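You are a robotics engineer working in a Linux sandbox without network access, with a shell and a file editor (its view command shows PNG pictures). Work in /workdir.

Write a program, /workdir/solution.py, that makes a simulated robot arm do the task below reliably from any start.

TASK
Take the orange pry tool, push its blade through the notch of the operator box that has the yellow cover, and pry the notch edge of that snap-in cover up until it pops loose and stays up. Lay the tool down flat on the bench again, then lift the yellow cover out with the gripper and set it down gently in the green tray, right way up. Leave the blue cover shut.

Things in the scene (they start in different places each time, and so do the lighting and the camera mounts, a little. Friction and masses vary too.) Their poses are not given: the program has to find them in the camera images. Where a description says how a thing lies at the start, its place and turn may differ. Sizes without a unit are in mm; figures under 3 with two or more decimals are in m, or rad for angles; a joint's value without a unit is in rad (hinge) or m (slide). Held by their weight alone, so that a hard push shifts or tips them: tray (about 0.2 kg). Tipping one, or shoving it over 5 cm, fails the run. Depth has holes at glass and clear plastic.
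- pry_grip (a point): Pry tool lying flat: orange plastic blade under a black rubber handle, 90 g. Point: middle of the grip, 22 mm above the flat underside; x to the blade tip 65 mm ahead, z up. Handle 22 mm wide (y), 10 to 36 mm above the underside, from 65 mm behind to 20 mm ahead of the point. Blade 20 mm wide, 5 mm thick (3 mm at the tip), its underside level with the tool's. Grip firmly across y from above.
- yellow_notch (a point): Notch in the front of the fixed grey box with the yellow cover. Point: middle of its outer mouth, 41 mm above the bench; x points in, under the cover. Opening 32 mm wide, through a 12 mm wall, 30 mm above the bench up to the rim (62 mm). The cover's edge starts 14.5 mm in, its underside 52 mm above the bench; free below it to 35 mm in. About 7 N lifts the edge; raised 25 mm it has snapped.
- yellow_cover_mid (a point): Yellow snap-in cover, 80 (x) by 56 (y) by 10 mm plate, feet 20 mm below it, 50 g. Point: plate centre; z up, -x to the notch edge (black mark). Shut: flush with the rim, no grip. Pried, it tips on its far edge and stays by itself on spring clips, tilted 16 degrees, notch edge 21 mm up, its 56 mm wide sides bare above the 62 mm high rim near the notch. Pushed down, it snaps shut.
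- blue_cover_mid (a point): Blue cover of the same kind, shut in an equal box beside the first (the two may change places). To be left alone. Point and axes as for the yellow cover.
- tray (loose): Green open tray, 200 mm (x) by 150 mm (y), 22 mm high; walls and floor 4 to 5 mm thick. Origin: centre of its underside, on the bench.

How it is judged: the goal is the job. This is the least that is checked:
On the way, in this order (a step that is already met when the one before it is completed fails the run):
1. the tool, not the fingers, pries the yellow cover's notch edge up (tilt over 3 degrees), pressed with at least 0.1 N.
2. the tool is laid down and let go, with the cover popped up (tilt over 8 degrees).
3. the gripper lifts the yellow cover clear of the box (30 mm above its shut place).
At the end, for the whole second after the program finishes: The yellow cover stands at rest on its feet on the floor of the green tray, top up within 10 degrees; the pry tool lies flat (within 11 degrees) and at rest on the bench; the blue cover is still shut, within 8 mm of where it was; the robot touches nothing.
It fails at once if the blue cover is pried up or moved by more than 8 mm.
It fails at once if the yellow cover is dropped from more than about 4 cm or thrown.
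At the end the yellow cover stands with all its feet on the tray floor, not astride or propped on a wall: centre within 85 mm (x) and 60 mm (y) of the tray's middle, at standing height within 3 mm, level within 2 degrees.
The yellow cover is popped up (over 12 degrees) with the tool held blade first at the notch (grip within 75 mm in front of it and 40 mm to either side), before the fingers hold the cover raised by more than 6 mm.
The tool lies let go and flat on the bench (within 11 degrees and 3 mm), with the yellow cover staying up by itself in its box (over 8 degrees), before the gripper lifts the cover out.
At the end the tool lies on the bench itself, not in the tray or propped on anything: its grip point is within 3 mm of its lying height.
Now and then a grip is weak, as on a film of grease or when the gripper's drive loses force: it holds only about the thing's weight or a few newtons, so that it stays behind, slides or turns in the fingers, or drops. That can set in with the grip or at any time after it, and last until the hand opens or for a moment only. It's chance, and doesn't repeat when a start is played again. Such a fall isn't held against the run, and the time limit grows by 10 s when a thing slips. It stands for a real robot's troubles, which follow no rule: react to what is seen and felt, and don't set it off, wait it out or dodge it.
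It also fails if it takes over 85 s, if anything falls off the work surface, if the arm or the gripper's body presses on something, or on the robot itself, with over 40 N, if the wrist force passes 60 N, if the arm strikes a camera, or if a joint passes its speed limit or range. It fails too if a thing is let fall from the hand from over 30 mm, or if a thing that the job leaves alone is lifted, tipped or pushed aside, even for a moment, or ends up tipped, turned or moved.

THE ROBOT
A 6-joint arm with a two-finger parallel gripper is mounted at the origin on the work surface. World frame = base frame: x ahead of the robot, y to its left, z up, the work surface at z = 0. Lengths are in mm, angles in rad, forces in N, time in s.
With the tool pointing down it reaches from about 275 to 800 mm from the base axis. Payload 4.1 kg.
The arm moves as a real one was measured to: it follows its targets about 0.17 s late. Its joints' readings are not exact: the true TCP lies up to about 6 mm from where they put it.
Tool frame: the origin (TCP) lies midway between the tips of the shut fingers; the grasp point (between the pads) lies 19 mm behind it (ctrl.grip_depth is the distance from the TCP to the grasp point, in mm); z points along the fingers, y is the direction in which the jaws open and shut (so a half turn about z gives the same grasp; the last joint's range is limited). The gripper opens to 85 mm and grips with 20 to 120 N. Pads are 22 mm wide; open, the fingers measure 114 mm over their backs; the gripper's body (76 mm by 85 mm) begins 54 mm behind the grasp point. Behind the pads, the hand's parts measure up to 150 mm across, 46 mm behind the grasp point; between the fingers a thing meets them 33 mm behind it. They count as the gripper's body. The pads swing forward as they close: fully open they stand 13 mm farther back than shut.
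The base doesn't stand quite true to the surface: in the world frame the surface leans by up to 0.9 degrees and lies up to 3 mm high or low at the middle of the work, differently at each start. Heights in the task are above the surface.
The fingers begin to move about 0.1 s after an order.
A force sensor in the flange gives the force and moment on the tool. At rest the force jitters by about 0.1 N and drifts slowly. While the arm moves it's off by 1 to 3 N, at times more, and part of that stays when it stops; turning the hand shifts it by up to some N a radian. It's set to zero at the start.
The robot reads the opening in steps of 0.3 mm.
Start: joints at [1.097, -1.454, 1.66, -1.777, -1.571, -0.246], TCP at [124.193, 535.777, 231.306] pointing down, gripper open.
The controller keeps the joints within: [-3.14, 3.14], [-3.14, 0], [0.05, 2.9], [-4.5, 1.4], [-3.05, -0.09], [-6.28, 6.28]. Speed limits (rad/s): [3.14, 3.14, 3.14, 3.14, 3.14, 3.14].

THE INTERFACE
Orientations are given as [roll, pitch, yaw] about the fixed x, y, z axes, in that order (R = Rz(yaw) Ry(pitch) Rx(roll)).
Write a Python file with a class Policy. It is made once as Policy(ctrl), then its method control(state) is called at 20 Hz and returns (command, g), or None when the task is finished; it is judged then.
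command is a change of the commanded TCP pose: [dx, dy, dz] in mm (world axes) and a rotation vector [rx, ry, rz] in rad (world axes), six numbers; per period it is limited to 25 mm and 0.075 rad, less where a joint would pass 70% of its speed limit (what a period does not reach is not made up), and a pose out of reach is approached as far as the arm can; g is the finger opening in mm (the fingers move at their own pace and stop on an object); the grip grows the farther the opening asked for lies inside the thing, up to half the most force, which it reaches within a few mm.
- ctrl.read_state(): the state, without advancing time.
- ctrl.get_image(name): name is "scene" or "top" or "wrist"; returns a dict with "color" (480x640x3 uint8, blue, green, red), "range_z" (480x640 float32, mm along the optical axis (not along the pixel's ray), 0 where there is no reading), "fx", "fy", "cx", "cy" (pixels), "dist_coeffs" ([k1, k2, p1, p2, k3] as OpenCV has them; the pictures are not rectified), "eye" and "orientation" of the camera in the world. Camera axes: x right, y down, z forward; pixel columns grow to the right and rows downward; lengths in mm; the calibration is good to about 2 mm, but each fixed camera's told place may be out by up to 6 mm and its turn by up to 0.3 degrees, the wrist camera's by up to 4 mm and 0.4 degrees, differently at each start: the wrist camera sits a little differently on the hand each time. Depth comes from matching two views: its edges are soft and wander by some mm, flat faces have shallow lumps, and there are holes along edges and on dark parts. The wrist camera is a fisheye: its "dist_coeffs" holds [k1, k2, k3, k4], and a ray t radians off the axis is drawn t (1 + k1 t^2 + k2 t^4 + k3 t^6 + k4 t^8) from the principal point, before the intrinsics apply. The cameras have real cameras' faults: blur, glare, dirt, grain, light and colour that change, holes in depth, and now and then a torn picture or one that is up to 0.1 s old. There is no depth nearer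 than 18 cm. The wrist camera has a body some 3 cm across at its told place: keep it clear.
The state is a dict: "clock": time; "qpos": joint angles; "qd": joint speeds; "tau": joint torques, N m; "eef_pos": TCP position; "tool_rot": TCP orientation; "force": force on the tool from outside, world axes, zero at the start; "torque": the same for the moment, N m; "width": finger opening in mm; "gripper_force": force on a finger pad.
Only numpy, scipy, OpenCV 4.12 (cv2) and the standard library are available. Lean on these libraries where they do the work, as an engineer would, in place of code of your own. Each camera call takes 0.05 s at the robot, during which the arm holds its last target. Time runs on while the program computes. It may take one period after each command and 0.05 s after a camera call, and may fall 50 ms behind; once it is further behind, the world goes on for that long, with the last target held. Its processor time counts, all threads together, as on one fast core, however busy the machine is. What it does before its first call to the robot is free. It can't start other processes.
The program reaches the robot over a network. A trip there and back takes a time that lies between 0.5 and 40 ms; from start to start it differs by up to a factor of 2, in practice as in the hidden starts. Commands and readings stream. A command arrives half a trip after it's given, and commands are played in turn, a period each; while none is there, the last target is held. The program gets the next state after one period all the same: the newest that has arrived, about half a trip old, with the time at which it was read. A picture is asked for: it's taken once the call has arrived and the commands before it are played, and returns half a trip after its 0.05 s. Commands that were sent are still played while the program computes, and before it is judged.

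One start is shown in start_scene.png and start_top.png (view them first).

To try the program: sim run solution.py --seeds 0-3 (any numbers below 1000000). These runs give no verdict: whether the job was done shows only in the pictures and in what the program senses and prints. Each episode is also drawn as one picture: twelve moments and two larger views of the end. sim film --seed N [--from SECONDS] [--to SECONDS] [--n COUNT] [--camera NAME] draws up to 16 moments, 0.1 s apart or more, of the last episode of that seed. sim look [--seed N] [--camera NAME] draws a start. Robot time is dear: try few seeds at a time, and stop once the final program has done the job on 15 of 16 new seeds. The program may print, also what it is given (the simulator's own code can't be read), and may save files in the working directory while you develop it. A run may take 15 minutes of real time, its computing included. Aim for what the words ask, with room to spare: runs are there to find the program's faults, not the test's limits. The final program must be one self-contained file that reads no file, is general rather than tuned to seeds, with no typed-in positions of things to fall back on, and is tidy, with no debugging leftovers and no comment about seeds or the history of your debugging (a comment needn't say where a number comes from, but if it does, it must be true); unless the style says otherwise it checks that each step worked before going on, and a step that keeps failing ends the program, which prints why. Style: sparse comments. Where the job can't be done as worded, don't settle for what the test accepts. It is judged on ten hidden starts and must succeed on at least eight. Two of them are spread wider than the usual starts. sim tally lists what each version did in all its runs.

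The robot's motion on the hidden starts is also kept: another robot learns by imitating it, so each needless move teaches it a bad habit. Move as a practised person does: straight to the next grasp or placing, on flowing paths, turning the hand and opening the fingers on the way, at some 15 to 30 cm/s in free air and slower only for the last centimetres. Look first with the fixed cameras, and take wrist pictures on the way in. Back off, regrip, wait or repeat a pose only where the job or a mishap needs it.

View /workdir/start_scene.png

View /workdir/start_top.png

```bash
cd /workdir; ls -la; sim --help; sim run --help; sim film --help; sim look --help; nproc; python3 -c "import numpy, scipy, cv2; print(numpy.__version__, scipy.__version__, cv2.__version__)"
```

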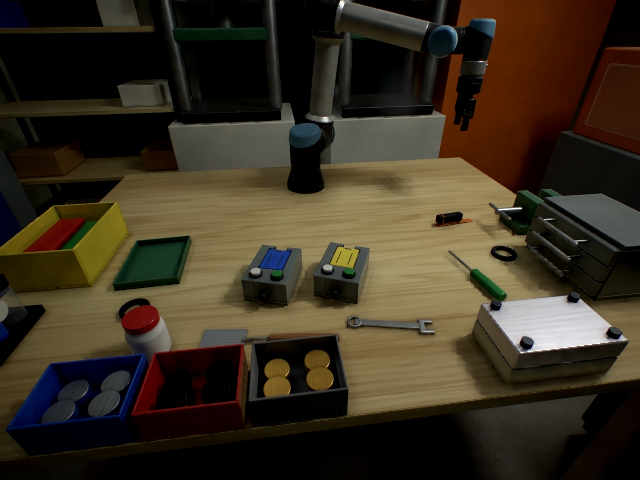

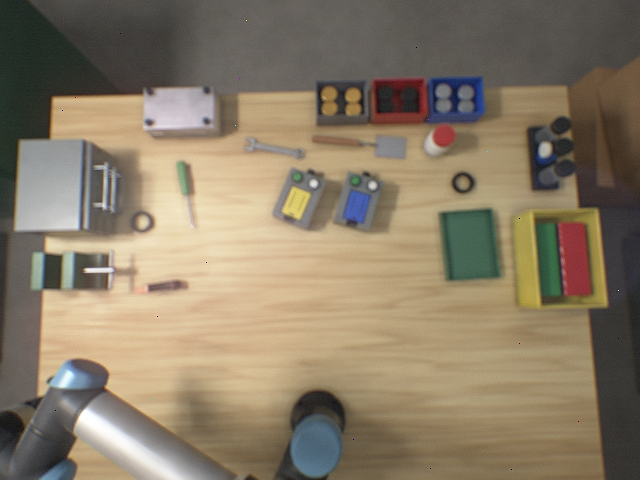

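```text
total 696
drwxr-xr-x  3 agent agent   4096 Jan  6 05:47 .
drwxr-xr-x 23 root  root    4096 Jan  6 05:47 ..
drwxr-xr-x  2 agent agent   4096 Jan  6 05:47 pics
-rw-r--r--  1 agent agent 273343 Jan  1  1970 start_scene.png
-rw-r--r--  1 agent agent 422937 Jan  1  1970 start_top.png
usage: sim [-h] {run,look,film,tally} ...

positional arguments:
  {run,look,film,tally}

options:
  -h, --help            show this help message and exit
usage: sim run [-h] [--seeds SEEDS] [--film] program

positional arguments:
  program

options:
  -h, --help     show this help message and exit
  --seeds SEEDS
  --film
usage: sim film [-h] [--seed SEED] [--from START] [--to STOP] [--n N]
                [--camera CAMERA]

options:
  -h, --help       show this help message and exit
  --seed SEED
  --from START
  --to STOP
  --n N
  --camera CAMERA
usage: sim look [-h] [--seed SEED] [--camera CAMERA]

options:
  -h, --help       show this help message and exit
  --seed SEED
  --camera CAMERA
4
2.3.5 1.16.1 4.12.0
```

```bash
cd /workdir; mkdir -p data; cat > cap.py <<'E'
import pickle, os, time, numpy as np
class Policy:
    def __init__(s, ctrl):
        s.c=ctrl; s.n=0
    def control(s, st):
        d={'st':st}
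        for n in ('top','scene','wrist'):
            d[n]=s.c.get_image(n)
        d['top2']=s.c.get_image('top')
        k=len(os.listdir('/workdir/data'))
        print(k, st, s.c.grip_depth, [a for a in dir(s.c) if not a.startswith('_')])
        for n in ('top','scene','wrist'):
            print(n,{a:b for a,b in d[n].items() if a not in('color','range_z')})
        pickle.dump(d,open('/workdir/data/s%d.pkl'%k,'wb'))
        return None
E
time sim run cap.py --seeds 0-0; ls pics data; sim tally
```

```text
seed 0: ran (1.52 s)
  peaks (forces smoothed over 0.04 s; joint_speed as a share of its limit): {'wrist_N': 0.02, 'joint_speed': 0.0}
  printed:
    0 {'clock': 0.0, 'qpos': array([ 1.096896, -1.4535  ,  1.660008, -1.777296, -1.5708  , -0.246108]), 'qd': array([ 1.43417202e-04, -2.02957439e-04, -7.71430840e-04, -9.20359182e-04,
           -7.96478450e-04, -5.43408722e-05]), 'tau': array([ 1.25048471e-02, -2.83545694e+01, -2.25867231e+01, -2.51567472e+00,
           -1.05306690e-02,  8.72848163e-03]), 'eef_pos': array([124.19343971, 535.77347352, 231.30185795]), 'tool_rot': array([3.14159112e+00, 8.97079868e-06, 1.34300400e+00]), 'force': array([0., 0., 0.]), 'torque': array([-7.12216829e-05, -1.00211183e-03,  6.06187869e-04]), 'gripper_force': 0.0, 'width': 85.488} 18.700000000000003 ['MotionError', 'get_image', 'grip_depth', 'read_state']
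    top {'fx': 413.16666666666663, 'fy': 413.16666666666663, 'cx': 319.5, 'cy': 239.5, 'dist_coeffs': array([-0.,  0.,  0.,  0.,  0.]), 'eye': array([ 372.51728264,  -33.43630684, 1201.06831298]), 'orientation': array([-3.03248461,  0.00631907, -1.57813737])}
    scene {'fx': 330.26666666666665, 'fy': 330.26666666666665, 'cx': 319.5, 'cy': 239.5, 'dist_coeffs': array([-0.0033,  0.0014,  0.    ,  0.    ,  0.    ]), 'eye': array([1237.11674309,  -87.48402688,  550.82062594]), 'orientation': array([-2.14538042, -0.01439104,  1.48080674])}
    wrist {'fx': 247.69600000000003, 'fy': 247.84000000000003, 'cx': 322.44, 'cy': 260.308, 'dist_coeffs': array([-0.02382,  0.00268, -0.0012 , -0.0003 ]), 'eye': array([125.76138174, 609.11436959, 373.64962808]), 'orientation': array([ 2.85509887e+00,  4.78043267e-04, -2.29193261e-01])}
1 run
data:
s0.pkl

pics:
version 1, cap.py: 1 runs, on seeds 0; peak wrist force 0 N, highest fall 0 mm, largest shift of a thing to be left alone 0 mm
The program as it stands hasn't run.

real	0m6.709s
user	0m0.028s
sys	0m0.008s
```

```bash
cd /workdir; sed -i '/print(k, st/d; /for n in (.top.,.scene.,.wrist.):$/{x;s/^/x/;/xx/{x;d};x}; /print(n,{a/d' cap.py; cat cap.py; sim run cap.py --seeds 1-7 | tail -30; ls data pics
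```

```text
import pickle, os, time, numpy as np
class Policy:
    def __init__(s, ctrl):
        s.c=ctrl; s.n=0
    def control(s, st):
        d={'st':st}
        for n in ('top','scene','wrist'):
            d[n]=s.c.get_image(n)
        d['top2']=s.c.get_image('top')
        k=len(os.listdir('/workdir/data'))
        pickle.dump(d,open('/workdir/data/s%d.pkl'%k,'wb'))
        return None
seed 1: ran (1.53 s)
  peaks (forces smoothed over 0.04 s; joint_speed as a share of its limit): {'wrist_N': 0.01, 'joint_speed': 0.0}
seed 2: ran (1.52 s)
  peaks (forces smoothed over 0.04 s; joint_speed as a share of its limit): {'wrist_N': 0.01, 'joint_speed': 0.0}
seed 3: ran (1.52 s)
  peaks (forces smoothed over 0.04 s; joint_speed as a share of its limit): {'wrist_N': 0.02, 'joint_speed': 0.0}
seed 4: ran (1.53 s)
  peaks (forces smoothed over 0.04 s; joint_speed as a share of its limit): {'wrist_N': 0.02, 'joint_speed': 0.0}
seed 5: ran (1.52 s)
  peaks (forces smoothed over 0.04 s; joint_speed as a share of its limit): {'wrist_N': 0.03, 'joint_speed': 0.0}
seed 6: ran (1.53 s)
  peaks (forces smoothed over 0.04 s; joint_speed as a share of its limit): {'wrist_N': 0.02, 'joint_speed': 0.0}
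seed 7: ran (1.52 s)
  peaks (forces smoothed over 0.04 s; joint_speed as a share of its limit): {'wrist_N': 0.03, 'joint_speed': 0.0}
7 run
data:
s0.pkl
s1.pkl
s2.pkl
s3.pkl
s4.pkl
s5.pkl
s6.pkl
s7.pkl

pics:
```

```bash
cd /workdir; mkdir -p v; cat > show.py <<'E'
import pickle,cv2,numpy as np
D=[pickle.load(open(f'data/s{i}.pkl','rb')) for i in range(8)]
for n in ('top','scene','wrist'):
    for h in (0,1):
        ims=[d[n]['color'] for d in D[4*h:4*h+4]]
        cv2.imwrite(f'v/{n}{h}.png',np.vstack([np.hstack(ims[:2]),np.hstack(ims[2:])]))
for d in D: print(d['top']['eye'],d['top']['orientation'],d['scene']['eye'],d['scene']['orientation'],d['wrist']['eye'],d['st']['eef_pos'])
E
python3 show.py
```

View /workdir/v/top0.png

View /workdir/v/top1.png

View /workdir/v/wrist0.png

View /workdir/v/scene1.png

```text
[ 372.51728264  -33.43630684 1201.06831298] [-3.03248461  0.00631907 -1.57813737] [1237.11674309  -87.48402688  550.82062594] [-2.14538042 -0.01439104  1.48080674] [125.76138174 609.11436959 373.64962808] [124.19343971 535.77347352 231.30185795]
[ 362.89865082   -8.62307559 1224.05033785] [-3.02492779 -0.01609225 -1.5563064 ] [1254.86228406  -82.29318896  535.44679883] [-2.13881162  0.00894197  1.49219016] [125.75873279 609.11169006 373.65516869] [124.18894776 535.77874128 231.307662  ]
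[ 360.94193986  -17.96219164 1221.61737097] [-3.04253959  0.01211273 -1.547289  ] [1247.46379636  -94.49632807  544.63239128] [-2.15386812e+00  9.06545908e-04  1.47805106e+00] [125.7606485  609.11367397 373.65123717] [124.1953771  535.77725097 231.307662  ]
[ 366.55757312  -22.69579363 1227.06196849] [-3.02867762  0.01186754 -1.5589349 ] [1257.78425556  -65.66752896  531.97862555] [-2.10227219  0.01205783  1.47530088] [125.76060256 609.11598075 373.65217314] [124.1953771  535.77725097 231.307662  ]
[ 369.86273381  -11.83219064 1220.97802435] [-3.03524935e+00  2.01723640e-03 -1.59088988e+00] [1246.03722737 -103.88114063  501.12608408] [-2.10092239 -0.00614008  1.442475  ] [125.76042848 609.11480597 373.65208406] [124.1953771  535.77725097 231.307662  ]
[ 343.03756361  -36.92542923 1203.78746718] [-3.01187125  0.02518028 -1.5409135 ] [1227.6043268  -106.31533206  515.42302786] [-2.12502963  0.0103588   1.45600109] [125.76007607 609.11688496 373.65374483] [124.19687432 535.7801702  231.30886203]
[ 364.98910877  -16.59109499 1209.84167459] [-3.03710367 -0.00434545 -1.58695533] [1243.44684377 -101.96433993  532.64285692] [-2.12816155 -0.03074402  1.48033174] [125.75930257 609.11133837 373.65348632] [124.19687432 535.7801702  231.30886203]
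[ 404.80765737  -30.16017012 1216.33908581] [-3.05908763e+00 -1.01233390e-04 -1.55807557e+00] [1244.39766158  -90.08781913  535.64374009] [-2.1268716  -0.00404855  1.45938842] [125.76066934 609.11468547 373.65174036] [124.1953771  535.77725097 231.307662  ]
```

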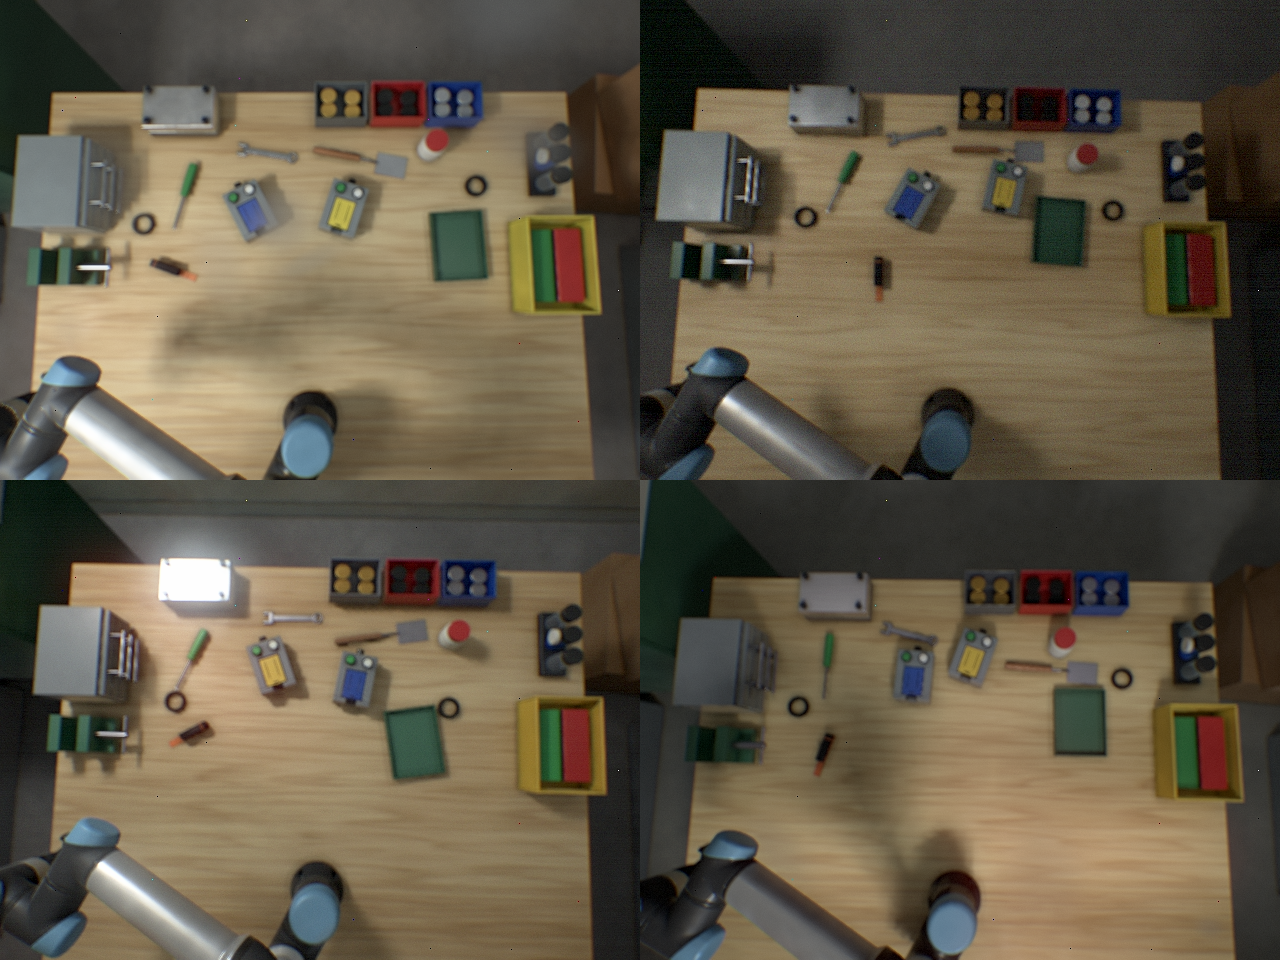

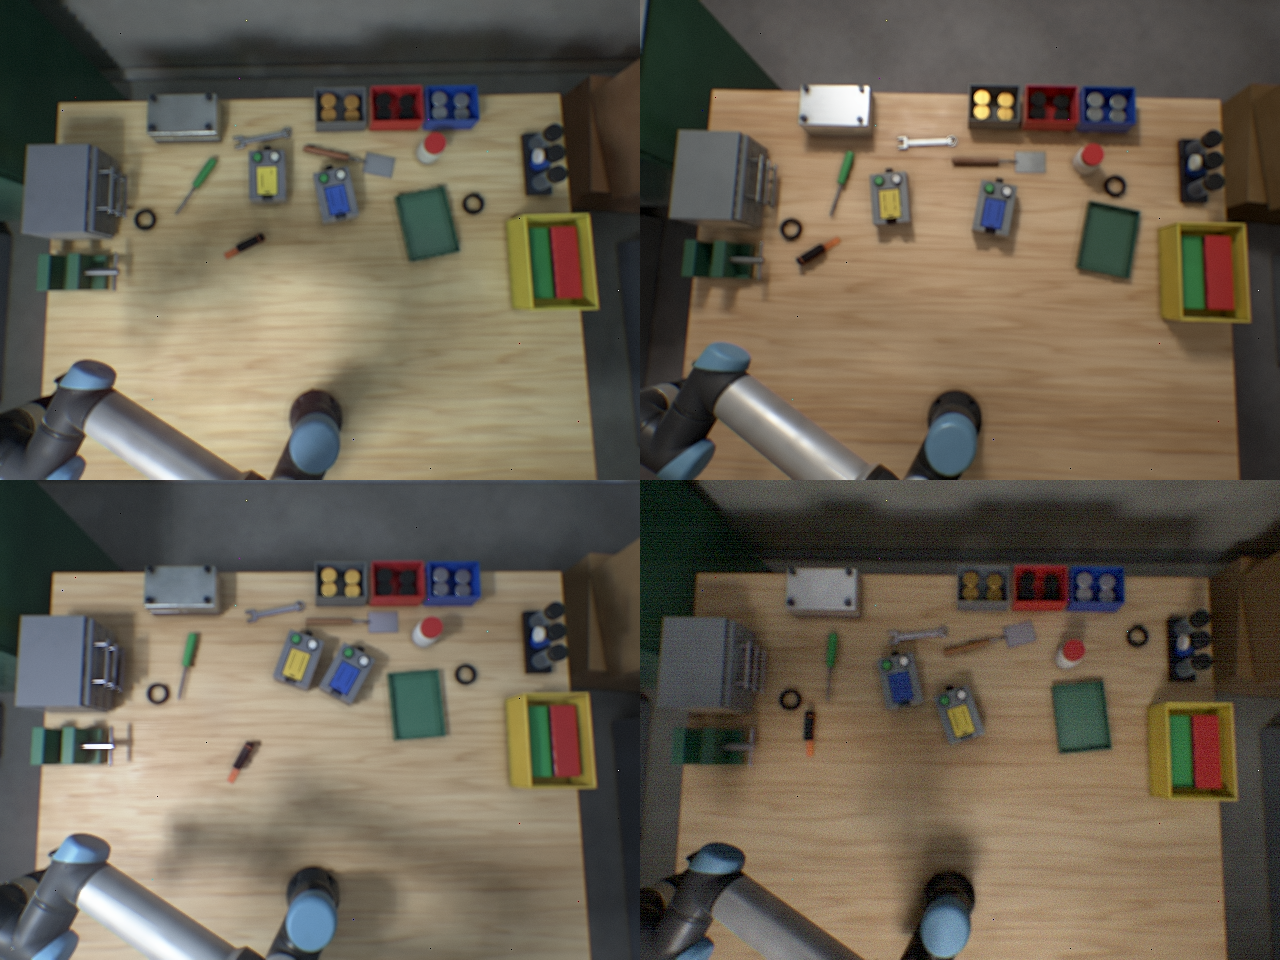

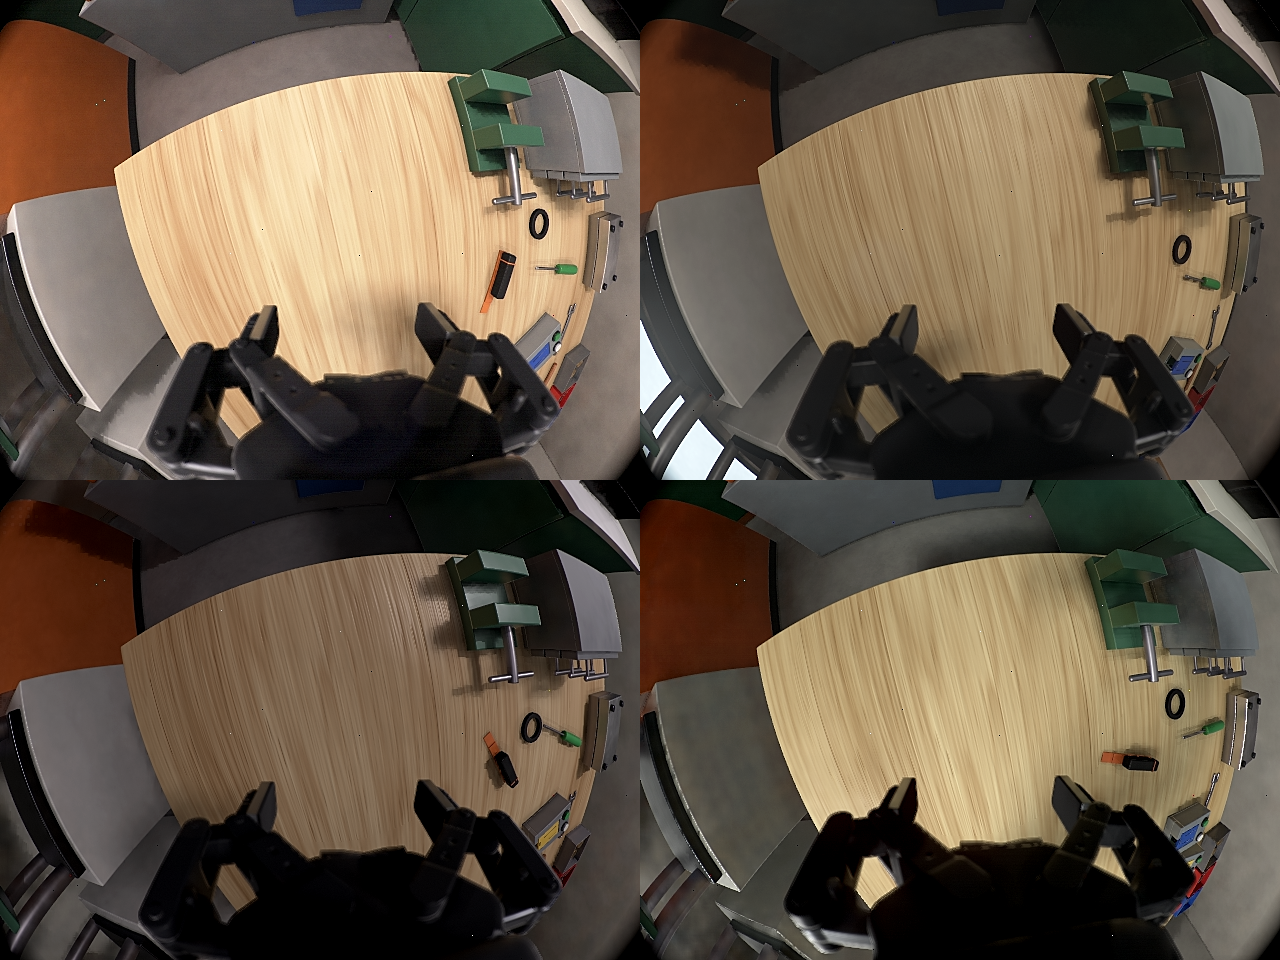

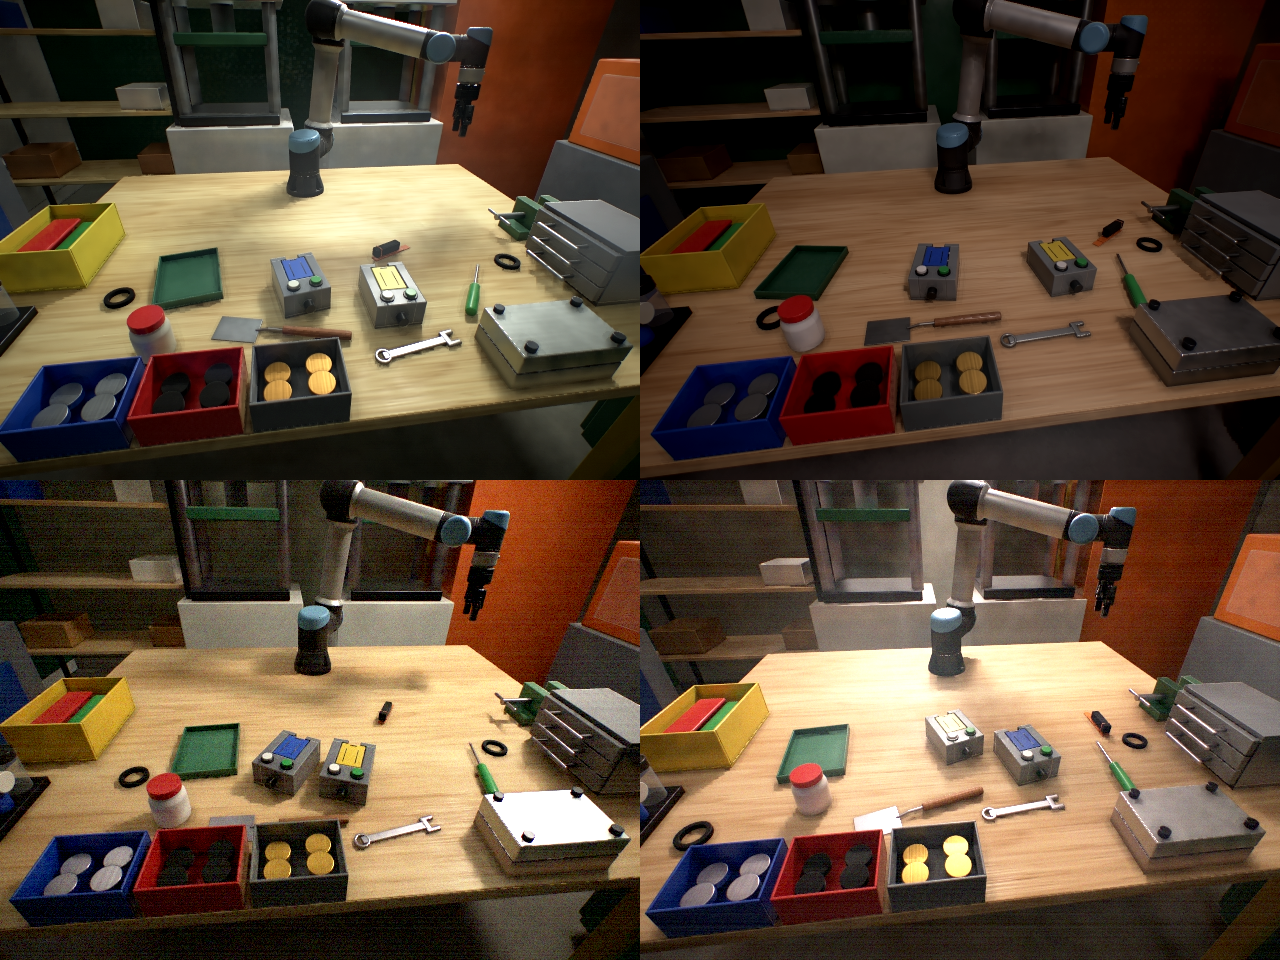

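```bash
cd /workdir; cat > show2.py <<'E'
import pickle,cv2,numpy as np
from scipy.spatial.transform import Rotation as Ro
def cloud(im,fish=False):
    u,v=np.meshgrid(np.arange(640),np.arange(480))
    K=np.array([[im['fx'],0,im['cx']],[0,im['fy'],im['cy']],[0,0,1]])
    p=np.stack([u,v],-1).reshape(-1,1,2).astype(np.float64)
    n=(cv2.fisheye.undistortPoints(p,K,im['dist_coeffs']) if fish else cv2.undistortPoints(p,K,im['dist_coeffs'])).reshape(480,640,2)
    z=im['range_z']
    P=np.dstack([n*z[...,None],z])@Ro.from_euler('xyz',im['orientation']).as_matrix().T+im['eye']
    return P,z>0
if __name__=='__main__':
  rows=[]
  for i in (0,1,4,7):
    d=pickle.load(open(f'data/s{i}.pkl','rb'))
    P,ok=cloud(d['top'])
    m=ok&(abs(P[...,2])<20)&(P[...,0]>100)&(P[...,0]<750)&(abs(P[...,1])<500)
    for it in range(3):
        A=np.c_[P[m][:,:2]-[500,0],np.ones(m.sum())];c=np.linalg.lstsq(A,P[m][:,2],rcond=None)[0]
        h=P[...,2]-((P[...,:2]-[500,0])@c[:2]+c[2]); m&=abs(h)<8
    print(i,c,h[m].std())
    vis=cv2.applyColorMap(np.clip((h+15)*255/100,0,255).astype(np.uint8),cv2.COLORMAP_TURBO);vis[~ok]=0
    rows.append(np.hstack([cv2.resize(x[130:330,120:520],None,fx=2,fy=2,interpolation=cv2.INTER_NEAREST) for x in (d['top']['color'],vis)]))
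  cv2.imwrite('v/a.png',np.vstack(rows))
  rows=[]
  for i in (0,1,2,3):
    d=pickle.load(open(f'data/s{i}.pkl','rb'))
    P,ok=cloud(d['wrist'],True)
    m=ok&(abs(P[...,2])<20)&(P[...,0]>0)&(P[...,0]<400)&(abs(P[...,1]-550)<200)
    for it in range(3):
        A=np.c_[P[m][:,:2]-[125,535],np.ones(m.sum())];c=np.linalg.lstsq(A,P[m][:,2],rcond=None)[0]
        h=P[...,2]-((P[...,:2]-[125,535])@c[:2]+c[2]); m&=abs(h)<8
    print(i,c,h[m].std())
    vis=cv2.applyColorMap(np.clip((h+10)*255/40,0,255).astype(np.uint8),cv2.COLORMAP_TURBO);vis[~ok]=0
    rows.append(vis)
  cv2.imwrite('v/b.png',np.vstack([np.hstack(rows[:2]),np.hstack(rows[2:])]))
E
python3 show2.py
```

View /workdir/v/a.png

View /workdir/v/b.png

```text
0 [1.27061889e-04 9.03443232e-03 7.38983059e+00] 2.8646903607572765
1 [ 0.00698974  0.00994654 -3.31026978] 2.9360654791868863
4 [-0.01238431  0.00317235  2.7807067 ] 2.9184486520718043
7 [-0.00929025 -0.00240732  2.13683424] 2.9040288688296747
0 [-2.94275221e-03  1.42390101e-02  1.16875707e+01] 0.8803076349848198
1 [0.00874798 0.01563986 8.44862694] 0.86530007166806
2 [0.01439193 0.00912927 0.35942512] 0.8848666497072804
3 [-7.27861552e-03  1.43602257e-03  3.90162871e+00] 0.9336360197149134
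```

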